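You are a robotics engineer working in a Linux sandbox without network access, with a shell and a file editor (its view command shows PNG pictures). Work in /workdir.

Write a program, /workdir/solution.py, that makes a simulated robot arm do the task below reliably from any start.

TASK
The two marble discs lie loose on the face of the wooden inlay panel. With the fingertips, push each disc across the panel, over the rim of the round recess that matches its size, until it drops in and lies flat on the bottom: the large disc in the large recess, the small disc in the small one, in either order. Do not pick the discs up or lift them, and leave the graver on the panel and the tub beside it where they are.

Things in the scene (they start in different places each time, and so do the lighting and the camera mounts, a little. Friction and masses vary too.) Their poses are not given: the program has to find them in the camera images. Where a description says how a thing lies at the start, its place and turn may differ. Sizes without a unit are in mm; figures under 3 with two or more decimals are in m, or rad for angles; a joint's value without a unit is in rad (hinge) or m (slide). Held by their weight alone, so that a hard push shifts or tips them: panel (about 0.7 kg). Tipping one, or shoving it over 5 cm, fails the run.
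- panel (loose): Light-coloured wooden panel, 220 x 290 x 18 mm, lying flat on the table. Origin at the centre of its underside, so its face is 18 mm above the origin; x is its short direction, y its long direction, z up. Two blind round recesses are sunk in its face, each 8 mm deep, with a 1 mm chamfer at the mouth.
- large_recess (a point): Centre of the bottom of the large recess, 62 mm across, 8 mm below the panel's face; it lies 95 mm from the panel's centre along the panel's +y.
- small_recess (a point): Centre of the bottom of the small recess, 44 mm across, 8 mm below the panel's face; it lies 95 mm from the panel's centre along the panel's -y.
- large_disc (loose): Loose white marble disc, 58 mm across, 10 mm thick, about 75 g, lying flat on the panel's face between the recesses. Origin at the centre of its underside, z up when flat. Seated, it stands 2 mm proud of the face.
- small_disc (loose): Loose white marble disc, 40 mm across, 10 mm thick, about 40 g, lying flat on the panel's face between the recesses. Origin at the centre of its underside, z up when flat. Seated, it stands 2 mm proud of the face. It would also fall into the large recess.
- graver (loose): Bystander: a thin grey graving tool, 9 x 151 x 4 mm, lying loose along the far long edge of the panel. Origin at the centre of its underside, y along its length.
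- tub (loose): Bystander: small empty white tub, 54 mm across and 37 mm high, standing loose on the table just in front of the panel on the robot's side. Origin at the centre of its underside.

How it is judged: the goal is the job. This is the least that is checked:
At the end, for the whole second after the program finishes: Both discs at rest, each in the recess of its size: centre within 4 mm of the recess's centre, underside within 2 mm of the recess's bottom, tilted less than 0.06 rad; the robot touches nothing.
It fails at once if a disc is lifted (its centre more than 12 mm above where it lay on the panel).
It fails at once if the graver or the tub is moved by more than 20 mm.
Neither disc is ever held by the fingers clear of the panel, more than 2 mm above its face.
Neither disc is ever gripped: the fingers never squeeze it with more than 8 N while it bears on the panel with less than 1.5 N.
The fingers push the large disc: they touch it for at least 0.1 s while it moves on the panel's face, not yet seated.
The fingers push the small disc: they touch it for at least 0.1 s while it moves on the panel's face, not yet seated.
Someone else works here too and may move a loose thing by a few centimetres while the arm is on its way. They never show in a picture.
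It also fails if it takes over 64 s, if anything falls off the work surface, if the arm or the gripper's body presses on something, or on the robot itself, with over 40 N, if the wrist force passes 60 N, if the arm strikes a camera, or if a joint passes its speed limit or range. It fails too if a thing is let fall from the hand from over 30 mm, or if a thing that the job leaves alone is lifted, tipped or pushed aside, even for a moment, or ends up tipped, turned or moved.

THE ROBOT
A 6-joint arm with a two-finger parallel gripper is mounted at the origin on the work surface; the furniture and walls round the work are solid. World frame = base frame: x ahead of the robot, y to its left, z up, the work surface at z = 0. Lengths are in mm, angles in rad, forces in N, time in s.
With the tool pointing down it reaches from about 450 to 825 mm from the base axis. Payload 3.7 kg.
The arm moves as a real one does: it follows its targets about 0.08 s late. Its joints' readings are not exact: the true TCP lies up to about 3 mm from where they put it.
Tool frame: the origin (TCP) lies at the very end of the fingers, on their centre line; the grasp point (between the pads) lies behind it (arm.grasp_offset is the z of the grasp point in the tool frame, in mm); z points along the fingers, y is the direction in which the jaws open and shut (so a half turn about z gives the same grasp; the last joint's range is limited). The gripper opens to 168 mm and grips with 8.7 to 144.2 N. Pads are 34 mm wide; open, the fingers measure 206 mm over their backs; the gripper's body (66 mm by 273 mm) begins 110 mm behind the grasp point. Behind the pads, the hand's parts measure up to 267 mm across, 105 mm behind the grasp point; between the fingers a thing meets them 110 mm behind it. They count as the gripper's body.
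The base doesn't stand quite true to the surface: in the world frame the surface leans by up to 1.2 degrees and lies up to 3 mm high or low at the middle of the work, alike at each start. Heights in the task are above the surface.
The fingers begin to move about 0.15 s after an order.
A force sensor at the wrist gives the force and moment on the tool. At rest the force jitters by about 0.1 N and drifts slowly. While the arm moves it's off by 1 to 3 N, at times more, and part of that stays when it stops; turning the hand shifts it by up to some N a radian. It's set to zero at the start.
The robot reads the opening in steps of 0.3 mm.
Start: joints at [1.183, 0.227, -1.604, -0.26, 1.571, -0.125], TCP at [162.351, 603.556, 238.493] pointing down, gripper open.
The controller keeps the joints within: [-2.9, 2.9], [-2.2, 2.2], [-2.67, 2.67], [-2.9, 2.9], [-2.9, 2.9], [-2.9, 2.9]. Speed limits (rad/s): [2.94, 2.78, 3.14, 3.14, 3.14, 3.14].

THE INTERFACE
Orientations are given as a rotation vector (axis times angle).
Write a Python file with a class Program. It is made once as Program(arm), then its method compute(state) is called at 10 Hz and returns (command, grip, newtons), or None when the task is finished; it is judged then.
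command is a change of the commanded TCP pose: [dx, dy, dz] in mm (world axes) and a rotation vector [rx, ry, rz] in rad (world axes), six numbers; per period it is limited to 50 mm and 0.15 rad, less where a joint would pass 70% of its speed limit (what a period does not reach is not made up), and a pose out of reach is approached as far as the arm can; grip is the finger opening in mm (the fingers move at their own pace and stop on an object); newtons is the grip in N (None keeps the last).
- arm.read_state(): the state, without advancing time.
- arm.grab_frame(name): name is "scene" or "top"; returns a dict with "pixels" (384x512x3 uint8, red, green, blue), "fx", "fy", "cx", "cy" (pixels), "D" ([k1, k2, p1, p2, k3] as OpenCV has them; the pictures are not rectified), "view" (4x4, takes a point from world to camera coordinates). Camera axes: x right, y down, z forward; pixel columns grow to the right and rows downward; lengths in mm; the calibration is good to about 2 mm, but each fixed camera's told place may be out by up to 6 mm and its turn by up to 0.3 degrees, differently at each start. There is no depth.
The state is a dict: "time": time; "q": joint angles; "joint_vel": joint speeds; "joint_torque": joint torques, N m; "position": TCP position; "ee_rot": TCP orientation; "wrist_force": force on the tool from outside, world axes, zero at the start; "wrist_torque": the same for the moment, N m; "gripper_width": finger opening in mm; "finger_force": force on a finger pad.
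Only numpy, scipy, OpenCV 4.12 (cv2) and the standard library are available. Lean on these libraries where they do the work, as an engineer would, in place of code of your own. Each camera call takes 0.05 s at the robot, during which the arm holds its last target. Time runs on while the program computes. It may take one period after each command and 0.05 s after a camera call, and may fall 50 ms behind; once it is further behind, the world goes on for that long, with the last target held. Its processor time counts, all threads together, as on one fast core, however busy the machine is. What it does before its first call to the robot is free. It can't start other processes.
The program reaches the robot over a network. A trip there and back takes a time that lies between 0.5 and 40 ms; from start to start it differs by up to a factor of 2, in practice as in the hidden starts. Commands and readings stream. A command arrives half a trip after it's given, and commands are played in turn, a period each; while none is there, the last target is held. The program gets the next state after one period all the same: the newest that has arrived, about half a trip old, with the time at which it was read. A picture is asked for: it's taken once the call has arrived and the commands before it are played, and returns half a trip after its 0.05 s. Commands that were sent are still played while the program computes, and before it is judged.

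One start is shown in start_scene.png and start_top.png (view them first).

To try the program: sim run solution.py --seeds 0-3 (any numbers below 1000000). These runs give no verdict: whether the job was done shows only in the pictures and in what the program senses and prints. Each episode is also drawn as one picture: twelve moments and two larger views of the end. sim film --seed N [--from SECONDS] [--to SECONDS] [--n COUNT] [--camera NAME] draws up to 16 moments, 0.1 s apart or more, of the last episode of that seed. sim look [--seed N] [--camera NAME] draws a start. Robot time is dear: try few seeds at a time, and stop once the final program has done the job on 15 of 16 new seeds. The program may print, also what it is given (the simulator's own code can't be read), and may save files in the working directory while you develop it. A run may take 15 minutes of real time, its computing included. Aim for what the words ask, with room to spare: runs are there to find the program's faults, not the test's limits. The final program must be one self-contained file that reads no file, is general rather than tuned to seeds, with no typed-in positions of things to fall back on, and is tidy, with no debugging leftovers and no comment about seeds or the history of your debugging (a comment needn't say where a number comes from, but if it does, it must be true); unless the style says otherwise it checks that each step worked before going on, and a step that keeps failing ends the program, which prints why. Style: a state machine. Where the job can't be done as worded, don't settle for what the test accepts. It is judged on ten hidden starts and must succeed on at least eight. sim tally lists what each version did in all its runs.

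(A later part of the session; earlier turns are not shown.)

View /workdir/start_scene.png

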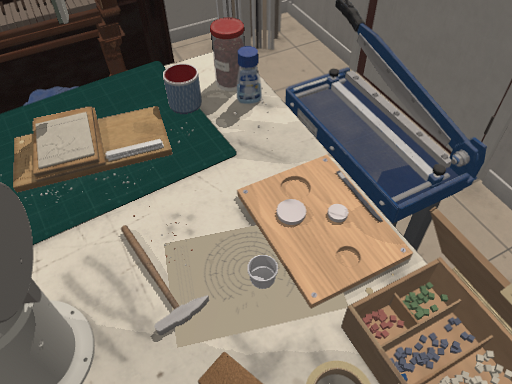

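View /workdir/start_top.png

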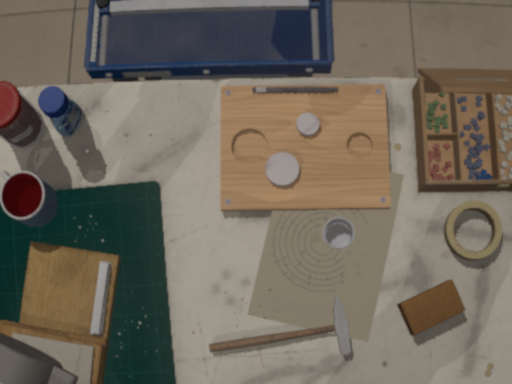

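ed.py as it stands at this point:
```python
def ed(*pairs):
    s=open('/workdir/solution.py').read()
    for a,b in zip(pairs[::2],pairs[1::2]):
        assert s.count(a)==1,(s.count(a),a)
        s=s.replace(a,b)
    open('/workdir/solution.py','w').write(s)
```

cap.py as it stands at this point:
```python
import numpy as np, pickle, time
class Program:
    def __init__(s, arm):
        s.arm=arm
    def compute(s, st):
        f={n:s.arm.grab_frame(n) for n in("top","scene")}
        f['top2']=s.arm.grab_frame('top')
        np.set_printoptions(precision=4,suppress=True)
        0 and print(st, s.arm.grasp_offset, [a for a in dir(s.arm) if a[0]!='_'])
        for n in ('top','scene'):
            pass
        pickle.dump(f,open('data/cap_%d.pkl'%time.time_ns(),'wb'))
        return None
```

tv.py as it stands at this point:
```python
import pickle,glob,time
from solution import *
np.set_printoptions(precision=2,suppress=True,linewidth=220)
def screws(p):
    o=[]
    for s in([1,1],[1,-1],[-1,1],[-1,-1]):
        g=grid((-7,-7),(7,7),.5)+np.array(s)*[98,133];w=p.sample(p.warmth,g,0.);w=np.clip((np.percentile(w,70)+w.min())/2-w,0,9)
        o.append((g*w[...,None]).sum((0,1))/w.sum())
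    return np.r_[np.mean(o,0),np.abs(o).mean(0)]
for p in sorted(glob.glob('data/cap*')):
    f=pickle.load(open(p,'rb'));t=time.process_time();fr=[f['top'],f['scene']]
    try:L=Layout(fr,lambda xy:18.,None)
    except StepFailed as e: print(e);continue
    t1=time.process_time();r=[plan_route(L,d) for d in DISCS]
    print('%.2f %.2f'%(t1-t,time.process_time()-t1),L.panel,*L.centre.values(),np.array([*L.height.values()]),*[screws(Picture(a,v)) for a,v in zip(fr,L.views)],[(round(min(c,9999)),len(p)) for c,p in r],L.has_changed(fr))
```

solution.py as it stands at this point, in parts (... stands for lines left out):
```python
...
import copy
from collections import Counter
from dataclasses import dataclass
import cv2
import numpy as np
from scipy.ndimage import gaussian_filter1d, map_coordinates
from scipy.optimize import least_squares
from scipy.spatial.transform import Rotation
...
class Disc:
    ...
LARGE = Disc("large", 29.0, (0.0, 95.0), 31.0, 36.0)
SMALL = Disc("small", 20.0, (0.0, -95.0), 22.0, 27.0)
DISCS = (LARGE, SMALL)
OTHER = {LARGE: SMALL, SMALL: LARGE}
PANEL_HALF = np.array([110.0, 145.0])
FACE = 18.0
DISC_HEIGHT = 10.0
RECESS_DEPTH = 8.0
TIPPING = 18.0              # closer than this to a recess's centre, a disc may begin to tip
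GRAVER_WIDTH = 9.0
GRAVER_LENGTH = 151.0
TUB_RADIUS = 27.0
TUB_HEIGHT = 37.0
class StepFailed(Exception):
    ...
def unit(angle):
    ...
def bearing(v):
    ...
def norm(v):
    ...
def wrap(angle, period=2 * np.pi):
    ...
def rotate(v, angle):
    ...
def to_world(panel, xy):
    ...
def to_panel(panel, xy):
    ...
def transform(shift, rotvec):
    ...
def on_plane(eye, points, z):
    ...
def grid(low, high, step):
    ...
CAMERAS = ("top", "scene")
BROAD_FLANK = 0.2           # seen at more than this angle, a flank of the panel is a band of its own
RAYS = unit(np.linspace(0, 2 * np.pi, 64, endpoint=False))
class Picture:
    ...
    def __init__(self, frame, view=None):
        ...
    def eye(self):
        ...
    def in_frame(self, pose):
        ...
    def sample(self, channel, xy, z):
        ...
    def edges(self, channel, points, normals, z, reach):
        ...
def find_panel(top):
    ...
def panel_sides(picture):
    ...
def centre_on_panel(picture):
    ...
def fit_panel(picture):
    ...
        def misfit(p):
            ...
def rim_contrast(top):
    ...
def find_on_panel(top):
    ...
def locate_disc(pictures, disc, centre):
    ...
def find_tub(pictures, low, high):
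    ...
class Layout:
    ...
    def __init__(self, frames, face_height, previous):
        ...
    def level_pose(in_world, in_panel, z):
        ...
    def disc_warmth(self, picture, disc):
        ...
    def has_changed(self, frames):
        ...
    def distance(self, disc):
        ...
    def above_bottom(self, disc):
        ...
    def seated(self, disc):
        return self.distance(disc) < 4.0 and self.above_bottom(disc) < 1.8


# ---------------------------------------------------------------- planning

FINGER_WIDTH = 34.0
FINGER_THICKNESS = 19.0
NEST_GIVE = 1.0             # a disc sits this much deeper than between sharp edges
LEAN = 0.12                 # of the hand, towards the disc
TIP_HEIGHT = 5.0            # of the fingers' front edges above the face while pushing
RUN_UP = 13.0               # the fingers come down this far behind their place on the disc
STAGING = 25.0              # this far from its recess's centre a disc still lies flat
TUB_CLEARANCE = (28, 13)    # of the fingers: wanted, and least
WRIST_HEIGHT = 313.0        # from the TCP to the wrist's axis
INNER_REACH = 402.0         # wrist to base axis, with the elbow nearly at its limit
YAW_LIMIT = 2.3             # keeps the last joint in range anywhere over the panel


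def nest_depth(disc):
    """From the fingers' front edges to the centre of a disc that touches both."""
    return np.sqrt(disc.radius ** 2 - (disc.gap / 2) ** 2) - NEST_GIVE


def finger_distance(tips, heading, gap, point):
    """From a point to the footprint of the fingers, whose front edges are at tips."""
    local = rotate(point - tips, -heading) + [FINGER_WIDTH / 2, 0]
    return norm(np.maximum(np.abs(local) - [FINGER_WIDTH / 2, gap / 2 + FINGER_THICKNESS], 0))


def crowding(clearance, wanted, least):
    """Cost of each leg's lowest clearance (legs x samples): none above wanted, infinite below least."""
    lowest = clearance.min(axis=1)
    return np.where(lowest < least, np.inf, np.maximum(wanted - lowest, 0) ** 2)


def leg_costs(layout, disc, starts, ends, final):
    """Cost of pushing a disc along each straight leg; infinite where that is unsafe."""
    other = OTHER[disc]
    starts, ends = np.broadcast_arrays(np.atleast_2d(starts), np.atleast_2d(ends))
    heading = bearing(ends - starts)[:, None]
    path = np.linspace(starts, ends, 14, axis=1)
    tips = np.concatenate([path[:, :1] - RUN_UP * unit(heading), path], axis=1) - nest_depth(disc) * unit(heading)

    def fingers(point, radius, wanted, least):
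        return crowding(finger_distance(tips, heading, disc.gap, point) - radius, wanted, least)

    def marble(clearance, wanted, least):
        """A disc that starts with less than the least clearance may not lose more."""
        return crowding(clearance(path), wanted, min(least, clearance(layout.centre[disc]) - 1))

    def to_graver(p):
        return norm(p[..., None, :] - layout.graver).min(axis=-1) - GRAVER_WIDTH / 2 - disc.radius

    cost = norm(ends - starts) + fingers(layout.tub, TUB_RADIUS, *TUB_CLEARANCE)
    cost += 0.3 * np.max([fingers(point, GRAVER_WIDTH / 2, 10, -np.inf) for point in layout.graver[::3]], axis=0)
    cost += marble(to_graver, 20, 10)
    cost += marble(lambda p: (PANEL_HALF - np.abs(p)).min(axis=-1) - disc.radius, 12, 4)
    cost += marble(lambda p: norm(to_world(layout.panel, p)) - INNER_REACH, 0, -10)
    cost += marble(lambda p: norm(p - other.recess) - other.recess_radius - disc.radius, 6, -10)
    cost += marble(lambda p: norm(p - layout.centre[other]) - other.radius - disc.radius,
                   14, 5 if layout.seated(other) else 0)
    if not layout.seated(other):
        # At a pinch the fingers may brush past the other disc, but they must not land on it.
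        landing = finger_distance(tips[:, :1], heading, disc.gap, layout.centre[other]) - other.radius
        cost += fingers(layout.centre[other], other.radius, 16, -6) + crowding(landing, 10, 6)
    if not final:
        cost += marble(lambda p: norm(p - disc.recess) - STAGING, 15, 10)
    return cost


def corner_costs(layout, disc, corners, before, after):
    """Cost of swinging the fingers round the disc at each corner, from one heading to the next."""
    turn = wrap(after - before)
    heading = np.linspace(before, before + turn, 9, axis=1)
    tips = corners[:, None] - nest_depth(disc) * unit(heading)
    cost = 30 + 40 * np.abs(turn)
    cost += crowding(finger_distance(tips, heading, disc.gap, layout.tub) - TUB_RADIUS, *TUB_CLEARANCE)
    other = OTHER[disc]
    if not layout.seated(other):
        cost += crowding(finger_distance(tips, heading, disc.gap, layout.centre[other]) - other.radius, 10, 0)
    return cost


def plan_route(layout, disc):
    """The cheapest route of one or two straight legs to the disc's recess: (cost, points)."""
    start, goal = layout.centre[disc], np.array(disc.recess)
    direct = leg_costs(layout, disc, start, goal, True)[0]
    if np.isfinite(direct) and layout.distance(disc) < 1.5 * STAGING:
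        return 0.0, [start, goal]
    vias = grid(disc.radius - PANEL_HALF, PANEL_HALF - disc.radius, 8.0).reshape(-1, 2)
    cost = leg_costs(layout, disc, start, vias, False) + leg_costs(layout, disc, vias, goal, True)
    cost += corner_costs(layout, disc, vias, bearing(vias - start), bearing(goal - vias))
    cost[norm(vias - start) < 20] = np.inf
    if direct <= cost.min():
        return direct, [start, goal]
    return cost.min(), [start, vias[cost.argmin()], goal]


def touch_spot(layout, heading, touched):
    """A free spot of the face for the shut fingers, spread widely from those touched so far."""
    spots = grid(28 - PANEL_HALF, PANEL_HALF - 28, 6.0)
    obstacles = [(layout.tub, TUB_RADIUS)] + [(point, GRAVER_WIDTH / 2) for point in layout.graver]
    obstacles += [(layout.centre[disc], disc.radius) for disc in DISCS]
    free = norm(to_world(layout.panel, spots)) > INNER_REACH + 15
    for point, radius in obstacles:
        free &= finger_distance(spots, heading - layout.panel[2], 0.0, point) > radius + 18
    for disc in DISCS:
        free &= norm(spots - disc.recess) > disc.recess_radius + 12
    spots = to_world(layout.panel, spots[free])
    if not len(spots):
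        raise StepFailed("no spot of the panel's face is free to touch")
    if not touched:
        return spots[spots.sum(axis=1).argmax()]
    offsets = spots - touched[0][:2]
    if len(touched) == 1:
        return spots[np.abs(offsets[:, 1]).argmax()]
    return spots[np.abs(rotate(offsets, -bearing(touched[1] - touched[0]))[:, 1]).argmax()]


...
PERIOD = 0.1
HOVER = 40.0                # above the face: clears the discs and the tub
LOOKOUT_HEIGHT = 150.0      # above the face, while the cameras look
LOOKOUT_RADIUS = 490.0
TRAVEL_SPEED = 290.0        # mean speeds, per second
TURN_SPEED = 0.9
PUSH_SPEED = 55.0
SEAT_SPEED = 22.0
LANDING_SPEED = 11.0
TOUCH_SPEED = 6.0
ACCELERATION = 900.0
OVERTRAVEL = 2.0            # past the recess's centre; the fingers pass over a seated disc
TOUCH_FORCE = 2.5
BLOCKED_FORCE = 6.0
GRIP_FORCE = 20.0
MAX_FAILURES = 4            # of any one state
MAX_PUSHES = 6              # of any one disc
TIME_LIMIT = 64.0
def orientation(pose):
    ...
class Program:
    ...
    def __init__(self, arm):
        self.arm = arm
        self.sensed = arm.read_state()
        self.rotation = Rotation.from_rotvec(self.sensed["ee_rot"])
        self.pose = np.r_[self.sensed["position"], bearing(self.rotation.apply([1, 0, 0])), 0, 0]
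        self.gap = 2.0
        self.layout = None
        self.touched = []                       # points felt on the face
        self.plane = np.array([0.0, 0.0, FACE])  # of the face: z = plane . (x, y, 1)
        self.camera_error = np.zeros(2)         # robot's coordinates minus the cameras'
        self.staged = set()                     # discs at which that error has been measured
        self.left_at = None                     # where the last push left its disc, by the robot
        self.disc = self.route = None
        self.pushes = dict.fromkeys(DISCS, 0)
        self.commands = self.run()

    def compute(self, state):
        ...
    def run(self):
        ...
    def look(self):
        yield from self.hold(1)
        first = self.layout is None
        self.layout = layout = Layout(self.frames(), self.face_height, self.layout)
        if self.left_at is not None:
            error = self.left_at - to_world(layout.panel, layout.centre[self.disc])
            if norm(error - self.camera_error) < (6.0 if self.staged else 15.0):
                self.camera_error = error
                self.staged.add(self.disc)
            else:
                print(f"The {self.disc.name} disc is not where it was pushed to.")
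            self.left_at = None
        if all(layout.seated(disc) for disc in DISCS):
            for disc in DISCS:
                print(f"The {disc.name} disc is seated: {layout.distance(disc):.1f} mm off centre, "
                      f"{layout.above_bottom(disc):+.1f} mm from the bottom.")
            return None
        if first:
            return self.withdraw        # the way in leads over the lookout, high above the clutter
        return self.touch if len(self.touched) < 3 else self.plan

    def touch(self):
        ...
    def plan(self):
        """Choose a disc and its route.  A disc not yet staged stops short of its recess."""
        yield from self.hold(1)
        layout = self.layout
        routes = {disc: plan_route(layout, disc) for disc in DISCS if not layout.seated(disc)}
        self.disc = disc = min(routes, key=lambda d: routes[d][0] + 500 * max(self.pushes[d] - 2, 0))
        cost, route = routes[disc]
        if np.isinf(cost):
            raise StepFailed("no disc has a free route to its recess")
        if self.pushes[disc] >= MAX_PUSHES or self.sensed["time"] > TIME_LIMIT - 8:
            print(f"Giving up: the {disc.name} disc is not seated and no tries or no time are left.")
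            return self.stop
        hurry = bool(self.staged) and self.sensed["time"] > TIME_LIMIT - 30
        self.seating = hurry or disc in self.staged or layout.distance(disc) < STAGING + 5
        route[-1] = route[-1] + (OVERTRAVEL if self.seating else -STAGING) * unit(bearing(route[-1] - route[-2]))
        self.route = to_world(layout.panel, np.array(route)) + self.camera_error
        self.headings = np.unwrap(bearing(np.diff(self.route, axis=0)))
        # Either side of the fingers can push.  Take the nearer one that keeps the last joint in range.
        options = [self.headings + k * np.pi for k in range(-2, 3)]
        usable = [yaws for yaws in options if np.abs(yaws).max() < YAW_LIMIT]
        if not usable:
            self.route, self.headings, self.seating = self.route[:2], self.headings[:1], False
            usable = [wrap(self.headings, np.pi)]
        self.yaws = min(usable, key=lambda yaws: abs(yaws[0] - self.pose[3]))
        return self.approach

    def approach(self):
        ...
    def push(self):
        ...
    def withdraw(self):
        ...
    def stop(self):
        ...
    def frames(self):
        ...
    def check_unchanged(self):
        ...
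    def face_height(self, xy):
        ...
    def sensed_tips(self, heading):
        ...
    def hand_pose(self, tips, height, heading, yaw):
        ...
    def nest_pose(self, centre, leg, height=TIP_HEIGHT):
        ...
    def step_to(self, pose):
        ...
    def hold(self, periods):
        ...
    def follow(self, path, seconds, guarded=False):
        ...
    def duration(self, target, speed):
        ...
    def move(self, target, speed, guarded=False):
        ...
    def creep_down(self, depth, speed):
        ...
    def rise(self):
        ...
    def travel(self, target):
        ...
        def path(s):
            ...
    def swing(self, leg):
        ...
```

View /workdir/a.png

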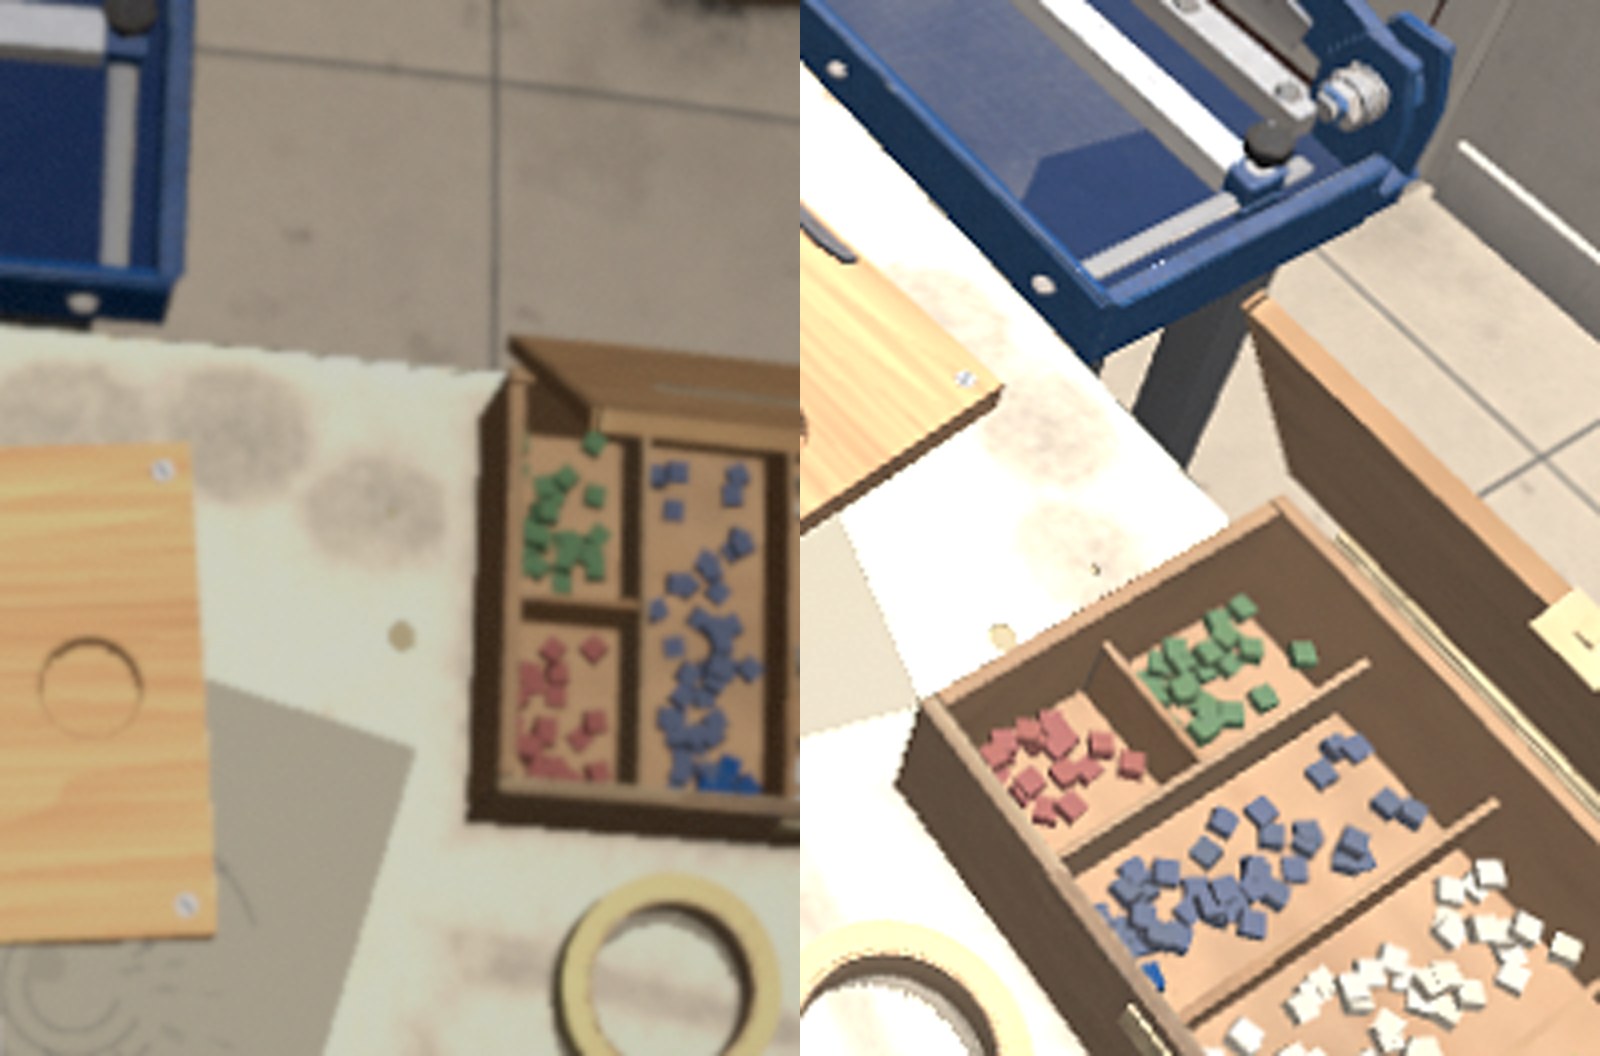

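```bash
cd /workdir; cp solution.py v11.py; python3 - <<'E'
import pickle,glob
from solution import *
f=pickle.load(open(sorted(glob.glob('data/cap*'))[8],'rb'));T,S=Picture(f['top']),Picture(f['scene'])
def tri(a,b):
    a=(np.array(a)+.5)/4-.5+[312,0];b=(np.array(b)-[800,0]+.5)/4-.5+[312,120]
    n=[cv2.undistortPoints(np.float64([[u]]),p.K,p.D)[0].T for u,p in((a,T),(b,S))]
    X=cv2.triangulatePoints(T.view[:3],S.view[:3],*n);return (X[:3]/X[3]).T.round()
for n,a,b in [('lid top',(592,428),(1246,312)),('lid foot',(510,350),(1290,472)),('wall near',(502,788),(920,700)),('wall far',(512,372),(1280,497)),('wall foot',(468,820),(897,785)),('cutter corner',(180,280),(1108,306)),('knob',(130,10),(1270,135))]:print(n,tri(a,b))
E
```

```text
lid top [[ 578. -184.  243.]]
lid foot [[ 665. -181.   85.]]
wall near [[ 473. -184.   75.]]
wall far [[ 659. -185.   75.]]
wall foot [[ 475. -184.   -2.]]
cutter corner [[706. -40.  25.]]
knob [[826. -11.  59.]]
```

```bash
cd /workdir; python3 - <<'E'
from ed import ed
ed("NEST_GIVE = 1.0 ","BODY_HALF = (43.0, 137.0)   # footprint of the leaning gripper's body, about the fingers' front edges\nNEST_GIVE = 1.0 ",
"""

def nest_depth(""","""
# Keep-out zones for the fixed tile case on the robot's right.  Each lies beyond (+x) and
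# to the right (-y) of its corner: the low walls bar the fingers, the raised lid the body.
WALL_CORNER = np.array([470.0, -181.0])
LID_CORNER = np.array([575.0, -181.0])


def nest_depth(""",
"def crowding(",'''def furniture_clearance(panel, tips, heading, gap):
    """Least distance of the fingers and the gripper's body from their keep-out zones."""
    tips, heading = to_world(panel, tips)[..., None, :], np.asarray(heading + panel[2])[..., None]
    outline = grid((-1, -1), (1, 1), 2.0).reshape(-1, 2)
    outline = np.vstack([outline * [1, share] for share in (1.0, 0.75, 0.5)])
    fingers = (outline - [1, 0]) * [FINGER_WIDTH / 2, gap / 2 + FINGER_THICKNESS]
    return np.min([norm(np.maximum((tips + rotate(points, heading) - corner) * [-1, 1], 0)).min(axis=-1)
                   for points, corner in ((fingers, WALL_CORNER), (outline * BODY_HALF, LID_CORNER))], axis=0)


def crowding(''',
"WRIST_HEIGHT = 313.0","CASE_CLEARANCE = (30, 10)   # of the hand from the keep-out zones: wanted, and least\nWRIST_HEIGHT = 313.0",
"""    cost += marble(to_graver""","""    cost += crowding(furniture_clearance(layout.panel, tips, heading, disc.gap), *CASE_CLEARANCE)
    cost += marble(to_graver""",
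"""    cost = 30 + 40 * np.abs(turn)
""","""    cost = 30 + 40 * np.abs(turn)
    cost += crowding(furniture_clearance(layout.panel, tips, heading, disc.gap), *CASE_CLEARANCE)
""",
"""INNER_REACH + 15
""","""INNER_REACH + 15
    free &= furniture_clearance(layout.panel, spots, heading - layout.panel[2], 0.0) > CASE_CLEARANCE[0]
""")
E
cat > toy.py <<'E'
# kinematic dry run: ideal tracking and pushing, 3-D clearance of the hand from the tile case
import sys,importlib,io,contextlib,numpy as np
from scipy.spatial.transform import Rotation as R
M=importlib.import_module(sys.argv[1]);rng=np.random.default_rng(1)
ys=np.arange(-182,-300,-10.)
LID=np.array([[578+87*t,y,243-158*t] for t in np.linspace(0,1,19) for y in ys]+[[x,-183,z] for x in range(473,665,8) for z in(25,50,75)]+[[473,y,z] for y in ys for z in(25,75)])
def box(p,c,h):return np.linalg.norm(np.maximum(abs(p-c)-h,0),axis=1).min()
res=[]
while len(res)<300:
    L=M.Layout.__new__(M.Layout);L.panel=np.array([rng.uniform(452,550),rng.uniform(3,108),rng.uniform(-.2,.2)])
    L.centre={d:rng.uniform([-70,-105],[50,70]) for d in M.DISCS};L.height={d:10 for d in M.DISCS};L.height_error=0
    L.tub=np.array([-154,rng.uniform(-50,90)]);L.graver=np.c_[np.full(16,100),np.linspace(-75,75,16)+rng.uniform(-30,30)]
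    if M.norm(L.centre[M.LARGE]-L.centre[M.SMALL])<70 or any(M.norm(L.centre[d]-e.recess)<d.radius+e.recess_radius for d in M.DISCS for e in M.DISCS):continue
    c0=[v.round() for v in L.centre.values()]
    class P(M.Program):
        def check_unchanged(s):pass
        def look(s):
            yield from s.hold(3);first=s.layout is None;s.layout=L
            if s.left_at is not None:s.staged.add(s.disc);s.left_at=None
            if all(map(L.seated,M.DISCS)):return None
            return s.withdraw if first else s.touch if len(s.touched)<3 else s.plan
        def push(s):
            r=yield from super().push();d=s.disc;L.centre[d]=M.to_panel(L.panel,s.route[-1])
            if s.seating:L.height[d]=2
            return r
    st=dict(time=0,position=np.array([162.,603,238]),ee_rot=np.array([2.4928,1.9109,0]),wrist_force=np.zeros(3),gripper_width=0)
    p=P(type('A',(),{'read_state':lambda s:st})());cl=999;step=0
    with contextlib.redirect_stdout(io.StringIO()):
      while (c:=p.compute(st)) is not None:
        step=max(step,M.norm(c[0][:3])/50,M.norm(c[0][3:])/.15)
        st=dict(time=st['time']+.1,position=p.pose[:3],ee_rot=p.rotation.as_rotvec(),wrist_force=np.array([0,0,5.*(p.pose[2]<20)]),gripper_width=p.gap)
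        if p.pose[1]<20:
            q=p.rotation.inv().apply(LID-p.pose[:3]);cl=min(cl,box(q,[0,0,-175],[33,137,59]),box(q,[0,0,-60],[17,p.gap/2+19,60]))
    ok=all(map(L.seated,M.DISCS));res.append((ok,cl,st['time'],step))
    if sys.argv[1]=='solution' and(not ok or cl<8):print(ok,round(cl),L.panel.round(2).tolist(),c0,[L.seated(d) for d in M.DISCS])
r=np.array(res);print(sys.argv[1],'unfinished',(r[:,0]==0).sum(),'hits',(r[:,1]<1).sum(),'<8mm',(r[:,1]<8).sum(),'max t',r[:,2].max(),'max step',r[:,3].max())
E
export OMP_NUM_THREADS=1; python3 toy.py v11 & python3 toy.py solution; wait
```

```text
v11 unfinished 1 hits 10 <8mm 18 max t 54.0000000000005 max step 0.9741947877380277
False 45 [525.05, 19.28, 0.09] [array([ 25., -38.]), array([13., 32.])] [np.False_, np.False_]
solution unfinished 1 hits 0 <8mm 0 max t 54.0000000000005 max step 0.9722411888461149
```

```bash
cd /workdir; sim run solution.py --seeds 108 | grep -v drawn; sim run solution.py --seeds 200-203 | grep -v drawn
```

```text
seed 108: ran (55.5 s, 0.13 s of it while the program computed)
  peaks (forces smoothed over 0.04 s; joint_speed as a share of its limit): {'wrist_N': 11.14, 'joint_speed': 0.39}
  printed:
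    The large disc is seated: 1.7 mm off centre, -0.3 mm from the bottom.
    The small disc is seated: 1.8 mm off centre, -0.5 mm from the bottom.
1 run
seed 200: ran (47.92 s, 0.25 s of it while the program computed)
  peaks (forces smoothed over 0.04 s; joint_speed as a share of its limit): {'wrist_N': 9.71, 'joint_speed': 0.3}
  printed:
    The large disc is seated: 1.3 mm off centre, -0.2 mm from the bottom.
    The small disc is seated: 2.3 mm off centre, +0.4 mm from the bottom.
seed 201: ran (49.07 s, 0.12 s of it while the program computed)
  peaks (forces smoothed over 0.04 s; joint_speed as a share of its limit): {'wrist_N': 10.16, 'joint_speed': 0.33}
  printed:
    The large disc is seated: 2.1 mm off centre, +0.3 mm from the bottom.
    The small disc is seated: 1.9 mm off centre, +0.7 mm from the bottom.
seed 202: ran (20.27 s, 0.12 s of it while the program computed)
  peaks (forces smoothed over 0.04 s; joint_speed as a share of its limit): {'wrist_N': 10.14, 'joint_speed': 0.28}
  printed:
    plan failed: no disc has a free route to its recess
    plan failed: no disc has a free route to its recess
    plan failed: no disc has a free route to its recess
    plan failed: no disc has a free route to its recess
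    Giving up: plan keeps failing.
seed 203: ran (48.08 s, 0.13 s of it while the program computed)
  peaks (forces smoothed over 0.04 s; joint_speed as a share of its limit): {'wrist_N': 11.87, 'joint_speed': 0.33}
  printed:
    The large disc is seated: 1.4 mm off centre, -0.5 mm from the bottom.
    The small disc is seated: 2.7 mm off centre, +0.6 mm from the bottom.
4 run
```

```bash
cd /workdir; cp $(ls -t pics/film_*_202.png | head -1) a.png; sim run cap.py --seeds 202 | tail -1; python3 tv.py | tail -1
```

View /workdir/a.png

```text
1 run
0.13 0.11 [528.5   42.33   0.08] [ 39.  -96.2] [1.38 3.24] [11.42 11.7 ] [ -0.58  -0.35  97.54 132.15] [  0.26   0.46  97.   132.17] [(9999, 2), (9999, 2)] False
```

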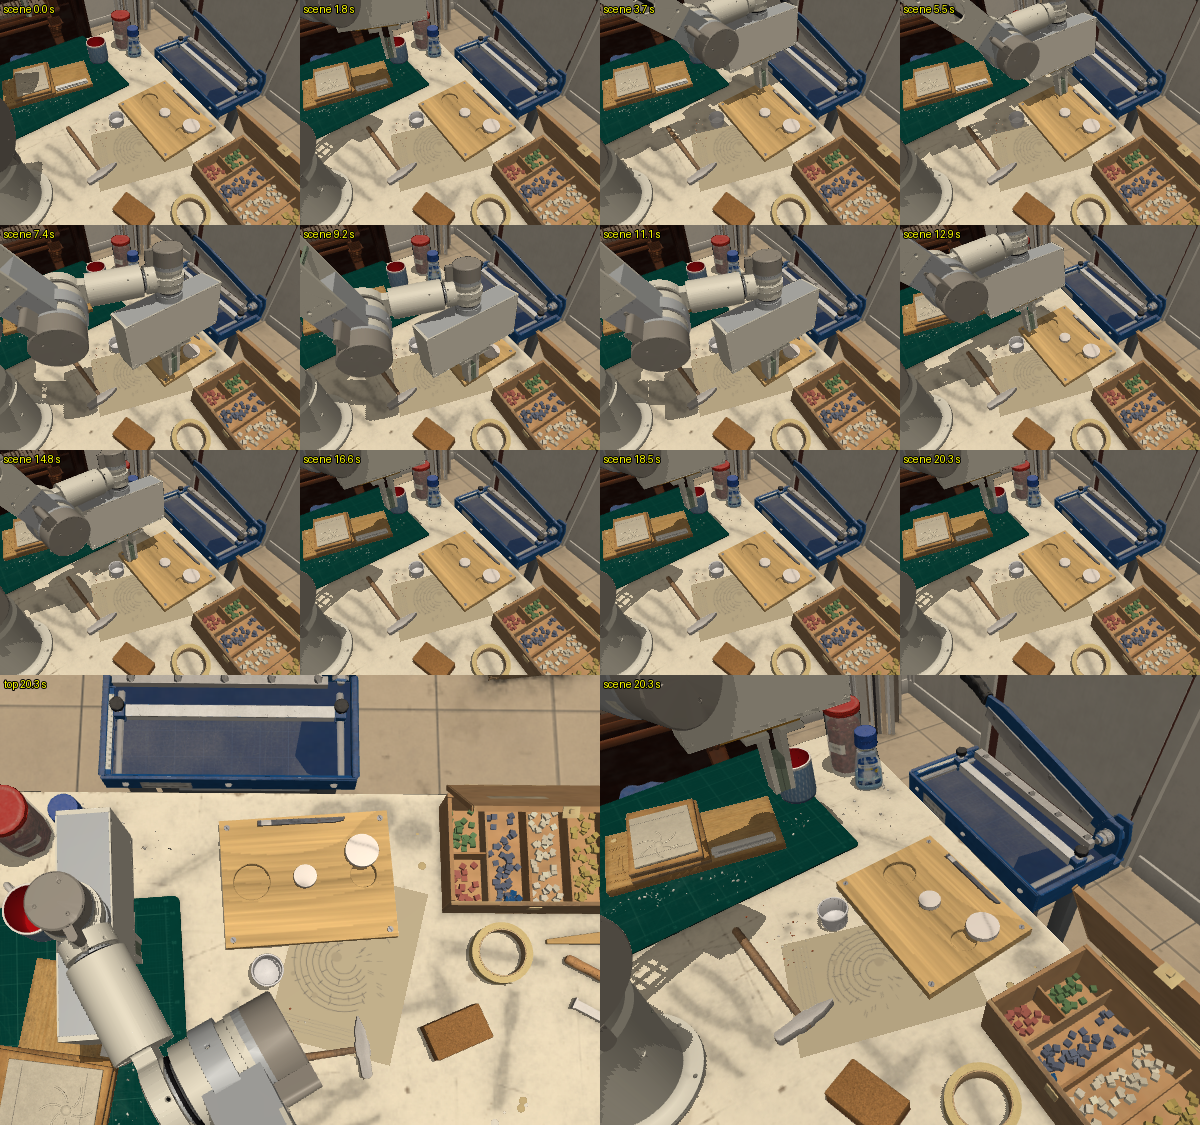

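```bash
cd /workdir; python3 - <<'E'
from ed import ed
ed("def touch_spot(",'''def plan_giving_way(layout, disc):
    """The cheapest single push that takes a disc out of the other one's way: (cost, points)."""
    other, start = OTHER[disc], layout.centre[disc]
    without = copy.copy(layout)
    without.centre = {other: layout.centre[other], disc: 10 * PANEL_HALF}
    onward, route = plan_route(without, other)
    spots = resting_places(disc)
    cost = onward + leg_costs(layout, disc, start, spots, False)
    for a, b in zip(route, route[1:]):
        lane = np.linspace(a - (nest_depth(other) + FINGER_WIDTH) * unit(bearing(b - a)), b, 20)
        cost += crowding(norm(spots[:, None] - lane) - disc.radius - other.gap / 2 - FINGER_THICKNESS, 16, -6)
    cost[norm(spots - start) < SHORTEST_LEG] = np.inf
    return cost.min(), [start, spots[cost.argmin()]]


def touch_spot(''',
"    vias = grid(disc.radius - PANEL_HALF, PANEL_HALF - disc.radius, 8.0).reshape(-1, 2)\n","    vias = resting_places(disc)\n",
"def plan_route(",'''def resting_places(disc):
    return grid(disc.radius - PANEL_HALF, PANEL_HALF - disc.radius, 8.0).reshape(-1, 2)


def plan_route(''',
"norm(vias - start) < 20]","norm(vias - start) < SHORTEST_LEG]",
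"TUB_CLEARANCE = (","SHORTEST_LEG = 20.0\nNESTING = 40.0              # a push this long leaves a disc well centred between the fingers\nTUB_CLEARANCE = (",
"self.staged.add(self.disc)","self.staged.update(DISCS if norm(self.route[-1] - self.route[0]) > NESTING else [self.disc])",
"# discs at which that error has been measured","# discs for which that error is known well enough",
"""        self.disc = disc = min(routes, key=lambda d: routes[d][0] + 500 * max(self.pushes[d] - 2, 0))
""","""        deadlock = len(routes) == 2 and all(np.isinf(cost) for cost, _ in routes.values())
        if deadlock:
            routes = {disc: plan_giving_way(layout, disc) for disc in DISCS}

        def rank(d):
            too_near_to_stage = not self.staged and layout.distance(d) < STAGING + NESTING
            return routes[d][0] + 200 * too_near_to_stage + 500 * max(self.pushes[d] - 2, 0)

        self.disc = disc = min(routes, key=rank)
""",
"""        self.seating = hurry or disc in self.staged or layout.distance(disc) < STAGING + 5
        route[-1] = route[-1] + (""","""        self.seating = not deadlock and (hurry or disc in self.staged or layout.distance(disc) < STAGING + 5)
        if not deadlock:
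            route[-1] = route[-1] + (""")
E
sed -i 's/<d.radius+e.recess_radius for d/<d.radius+e.recess_radius-18 for d/; s/s.staged.add(s.disc)/s.staged.update(M.DISCS if M.norm(s.route[-1]-s.route[0])>40 else [s.disc])/; s/default_rng(1)/default_rng(int(sys.argv[2]))/; s/\[50,70\]/[52,100]/; s/SMALL\])<70/SMALL])<62/' toy.py
export OMP_NUM_THREADS=1; for k in 1 2 3; do python3 toy.py solution $k & done; wait; awk 'length>120' solution.py
```

```text
False 78 [523.1, 53.8, 0.11] [array([-26.,   6.]), array([-25.,  73.])] [True, np.False_]
solution unfinished 1 hits 0 <8mm 0 max t 52.00000000000047 max step 0.9746090938374065
False 32 [529.13, 24.97, -0.16] [array([  49., -103.]), array([ 10., -41.])] [np.False_, True]
solution unfinished 1 hits 0 <8mm 0 max t 50.80000000000045 max step 0.9735215429562943
False 24 [503.11, 8.41, -0.18] [array([  37., -103.]), array([-59., -33.])] [np.False_, True]
False 55 [545.06, 43.82, 0.07] [array([-40., -97.]), array([-63.,  12.])] [True, np.False_]
False 120 [547.1, 16.64, -0.1] [array([  36., -104.]), array([ -35., -100.])] [np.False_, np.False_]
True 7 [480.86, 26.73, 0.04] [array([1., 7.]), array([ 26., -83.])] [True, True]
solution unfinished 3 hits 0 <8mm 1 max t 50.50000000000045 max step 0.9827926607574429
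```

```bash
cd /workdir; sim run solution.py --seeds 202 | grep -v drawn; sim run solution.py --seeds 300-303 | grep -v drawn
```

```text
seed 202: ran (44.29 s, 0.4 s of it while the program computed)
  peaks (forces smoothed over 0.04 s; joint_speed as a share of its limit): {'wrist_N': 10.14, 'joint_speed': 0.61}
  printed:
    The large disc is seated: 2.0 mm off centre, -0.4 mm from the bottom.
    The small disc is seated: 2.3 mm off centre, -0.2 mm from the bottom.
1 run
seed 300: ran (46.14 s, 0.12 s of it while the program computed)
  peaks (forces smoothed over 0.04 s; joint_speed as a share of its limit): {'wrist_N': 9.73, 'joint_speed': 0.34}
  printed:
    The large disc is seated: 1.4 mm off centre, +0.3 mm from the bottom.
    The small disc is seated: 1.8 mm off centre, -0.2 mm from the bottom.
seed 301: ran (47.77 s, 0.13 s of it while the program computed)
  peaks (forces smoothed over 0.04 s; joint_speed as a share of its limit): {'wrist_N': 12.32, 'joint_speed': 0.38}
  printed:
    The large disc is seated: 1.9 mm off centre, -0.7 mm from the bottom.
    The small disc is seated: 1.3 mm off centre, -0.9 mm from the bottom.
seed 302: ran (43.25 s, 0.18 s of it while the program computed)
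  peaks (forces smoothed over 0.04 s; joint_speed as a share of its limit): {'wrist_N': 9.92, 'joint_speed': 0.33}
  printed:
    The large disc is seated: 1.7 mm off centre, -0.5 mm from the bottom.
    The small disc is seated: 2.0 mm off centre, +0.1 mm from the bottom.
seed 303: ran (44.43 s, 0.12 s of it while the program computed)
  peaks (forces smoothed over 0.04 s; joint_speed as a share of its limit): {'wrist_N': 9.73, 'joint_speed': 0.57}
  printed:
    The large disc is seated: 1.7 mm off centre, +0.1 mm from the bottom.
    The small disc is seated: 1.5 mm off centre, -0.1 mm from the bottom.
4 run
```

```bash
cd /workdir; for r in 304-307 308-311 312-315; do sim run solution.py --seeds $r | grep -v drawn | tee out.txt; [ $(grep -c "is seated" out.txt) = 8 ] || break; done; sim tally | tail -3
```

```text
seed 304: ran (47.43 s, 0.12 s of it while the program computed)
  peaks (forces smoothed over 0.04 s; joint_speed as a share of its limit): {'wrist_N': 12.32, 'joint_speed': 0.35}
  printed:
    The large disc is seated: 1.7 mm off centre, -1.0 mm from the bottom.
    The small disc is seated: 1.5 mm off centre, -0.5 mm from the bottom.
seed 305: ran (44.49 s, 0.19 s of it while the program computed)
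  peaks (forces smoothed over 0.04 s; joint_speed as a share of its limit): {'wrist_N': 11.81, 'joint_speed': 0.6}
  printed:
    The large disc is seated: 1.8 mm off centre, +0.0 mm from the bottom.
    The small disc is seated: 2.1 mm off centre, +0.6 mm from the bottom.
seed 306: ran (48.02 s, 0.12 s of it while the program computed)
  peaks (forces smoothed over 0.04 s; joint_speed as a share of its limit): {'wrist_N': 14.64, 'joint_speed': 0.36}
  printed:
    The large disc is seated: 2.0 mm off centre, -0.2 mm from the bottom.
    The small disc is seated: 1.7 mm off centre, +0.5 mm from the bottom.
seed 307: ran (47.56 s, 0.12 s of it while the program computed)
  peaks (forces smoothed over 0.04 s; joint_speed as a share of its limit): {'wrist_N': 10.16, 'joint_speed': 0.35}
  printed:
    The large disc is seated: 1.6 mm off centre, +0.3 mm from the bottom.
    The small disc is seated: 1.9 mm off centre, +0.3 mm from the bottom.
4 run
seed 308: ran (43.88 s, 0.11 s of it while the program computed)
  peaks (forces smoothed over 0.04 s; joint_speed as a share of its limit): {'wrist_N': 12.99, 'joint_speed': 0.36}
  printed:
    The large disc is seated: 1.2 mm off centre, +0.1 mm from the bottom.
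    The small disc is seated: 1.2 mm off centre, -0.8 mm from the bottom.
seed 309: ran (42.11 s, 0.14 s of it while the program computed)
  peaks (forces smoothed over 0.04 s; joint_speed as a share of its limit): {'wrist_N': 10.85, 'joint_speed': 0.38}
  printed:
    The large disc is seated: 1.8 mm off centre, -0.6 mm from the bottom.
    The small disc is seated: 2.7 mm off centre, -0.4 mm from the bottom.
seed 310: ran (41.66 s, 0.12 s of it while the program computed)
  peaks (forces smoothed over 0.04 s; joint_speed as a share of its limit): {'wrist_N': 9.96, 'joint_speed': 0.31}
  printed:
    The large disc is seated: 0.8 mm off centre, -0.1 mm from the bottom.
    The small disc is seated: 2.8 mm off centre, -0.7 mm from the bottom.
seed 311: ran (50.53 s, 0.18 s of it while the program computed)
  peaks (forces smoothed over 0.04 s; joint_speed as a share of its limit): {'wrist_N': 7.96, 'joint_speed': 0.57}
  printed:
    The large disc is seated: 0.8 mm off centre, -0.1 mm from the bottom.
    The small disc is seated: 1.9 mm off centre, +0.4 mm from the bottom.
4 run
seed 312: ran (43.51 s, 0.1 s of it while the program computed)
  peaks (forces smoothed over 0.04 s; joint_speed as a share of its limit): {'wrist_N': 10.14, 'joint_speed': 0.54}
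  printed:
    The large disc is seated: 2.3 mm off centre, -0.6 mm from the bottom.
    The small disc is seated: 1.5 mm off centre, -0.1 mm from the bottom.
seed 313: ran (42.6 s, 0.19 s of it while the program computed)
  peaks (forces smoothed over 0.04 s; joint_speed as a share of its limit): {'wrist_N': 12.2, 'joint_speed': 0.4}
  printed:
    The large disc is seated: 2.3 mm off centre, -0.2 mm from the bottom.
    The small disc is seated: 1.4 mm off centre, +0.3 mm from the bottom.
seed 314: ran (45.44 s, 0.12 s of it while the program computed)
  peaks (forces smoothed over 0.04 s; joint_speed as a share of its limit): {'wrist_N': 9.77, 'joint_speed': 0.38}
  printed:
    The large disc is seated: 1.5 mm off centre, -0.4 mm from the bottom.
    The small disc is seated: 2.2 mm off centre, +0.3 mm from the bottom.
seed 315: ran (40.97 s, 0.09 s of it while the program computed)
  peaks (forces smoothed over 0.04 s; joint_speed as a share of its limit): {'wrist_N': 11.84, 'joint_speed': 0.36}
  printed:
    The large disc is seated: 1.6 mm off centre, -0.1 mm from the bottom.
    The small disc is seated: 2.4 mm off centre, +0.3 mm from the bottom.
4 run
version 11, solution.py: 16 runs, on seeds 100-115; peak wrist force 43 N, highest fall 1 mm, largest shift of a thing to be left alone 2 mm
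version 12, solution.py: 5 runs, on seeds 108,200-203; peak wrist force 12 N, highest fall 1 mm, largest shift of a thing to be left alone 0 mm
version 13, solution.py as it stands: 17 runs, on seeds 202,300-315; peak wrist force 15 N, highest fall 1 mm, largest shift of a thing to be left alone 2 mm
```

```bash
cd /workdir; python3 - <<'E'
import cv2,glob,numpy as np
ims=[cv2.imread(sorted(glob.glob(f'/workdir/pics/film_*_{s}.png'))[0])[675:,600:][120:370,140:510] for s in range(300,316)]
cv2.imwrite('/workdir/a.png',cv2.resize(np.vstack([np.hstack(ims[i:i+4]) for i in range(0,16,4)]),None,fx=1.35,fy=1.35,interpolation=cv2.INTER_CUBIC))
E
grep -niE "dbg|seed|open\(|pickle|inject" solution.py; grep -nE "^(import|from)" solution.py; wc -l solution.py
```

View /workdir/a.png

```text
12:import copy
13:from collections import Counter
14:from dataclasses import dataclass
16:import cv2
17:import numpy as np
18:from scipy.ndimage import gaussian_filter1d, map_coordinates
19:from scipy.optimize import least_squares
20:from scipy.spatial.transform import Rotation
819 solution.py
```

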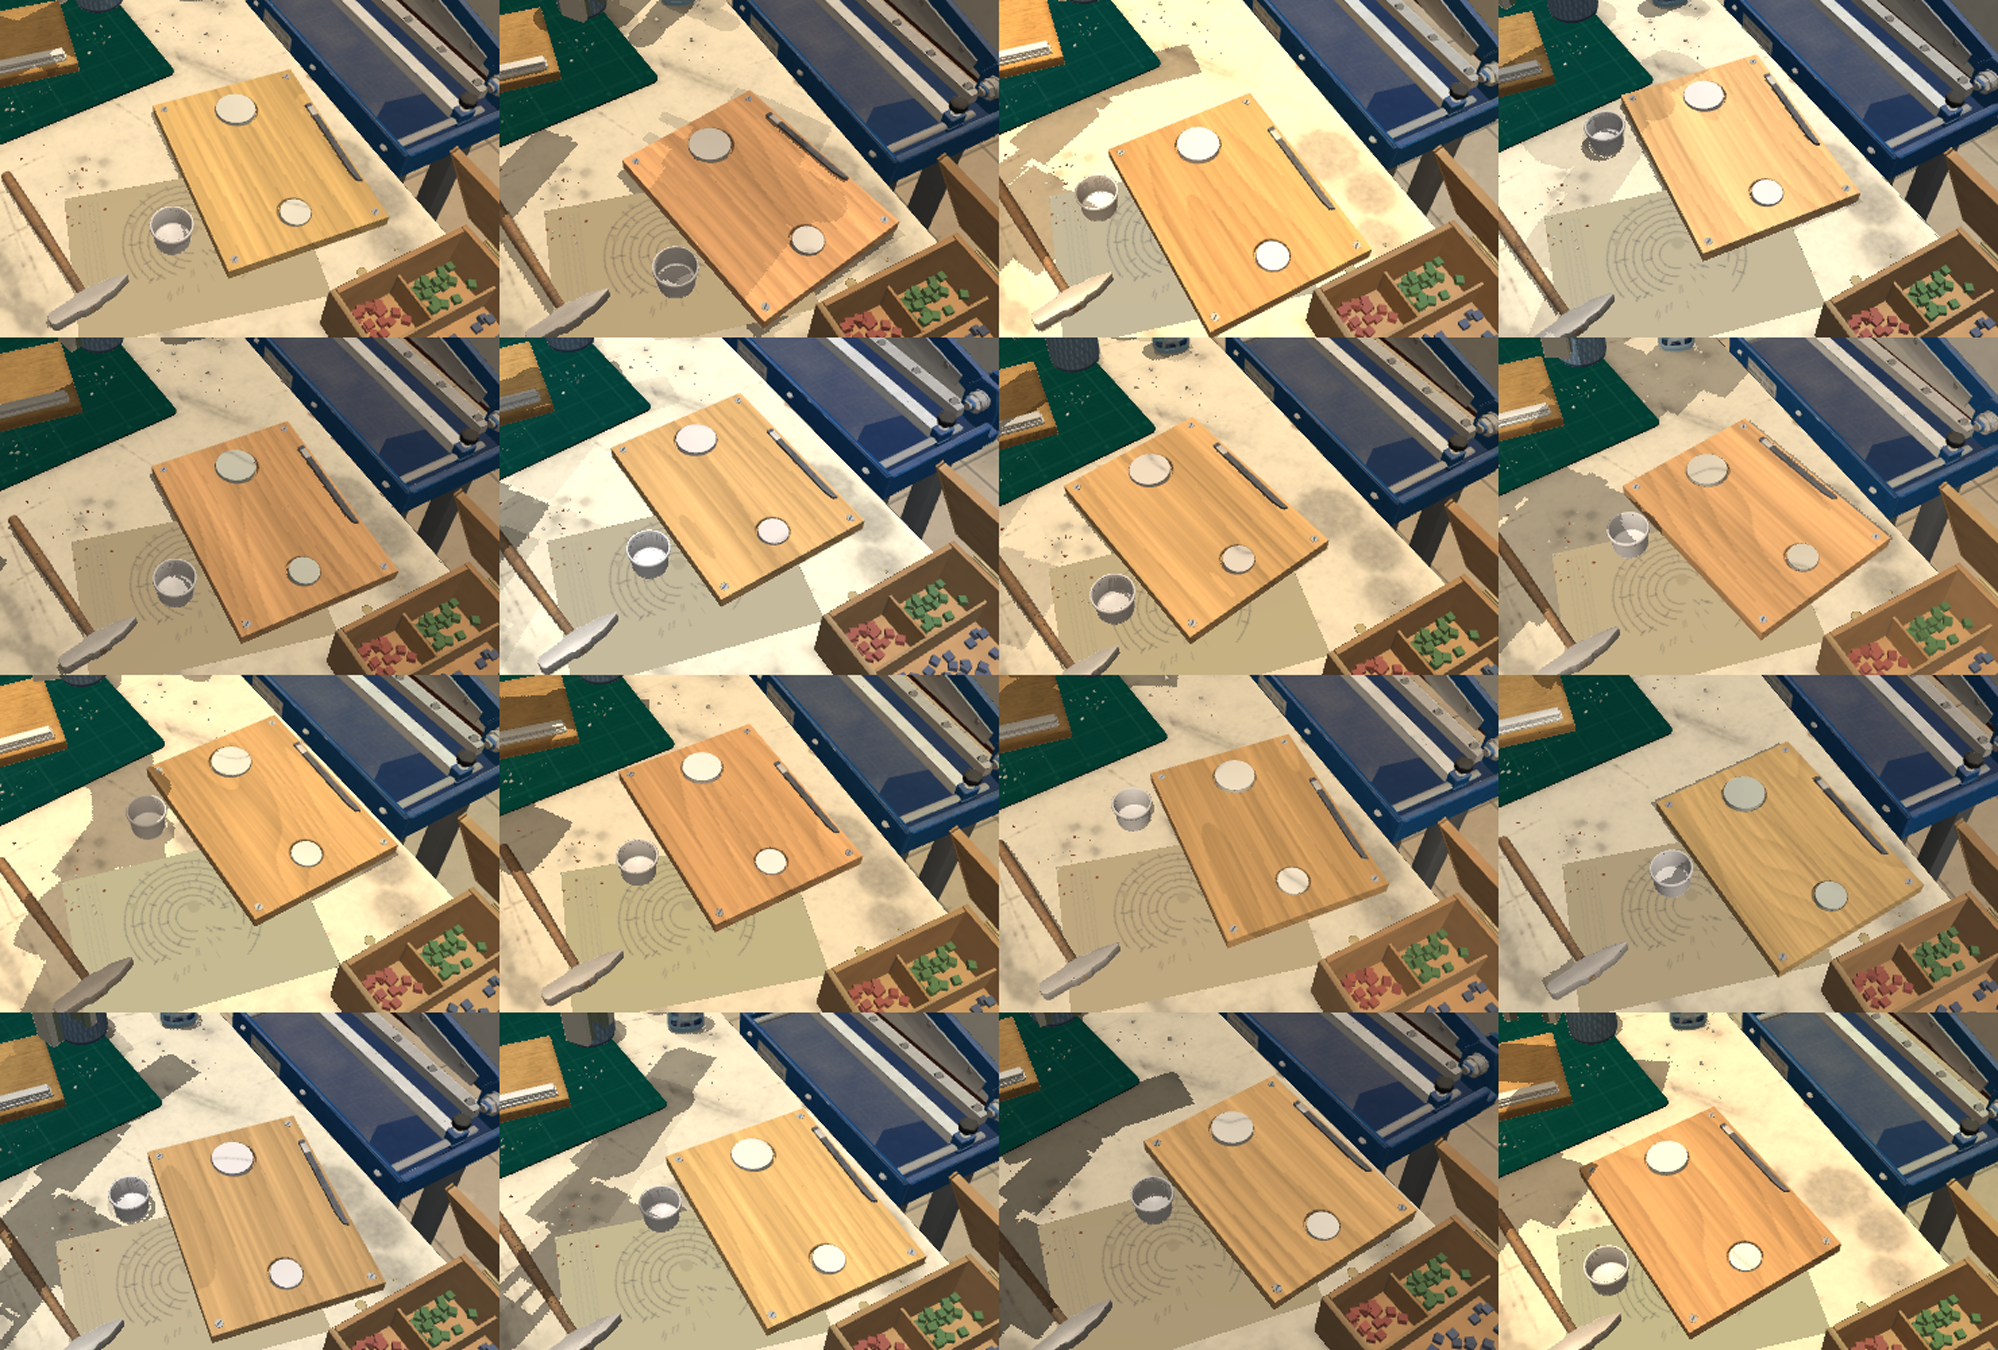

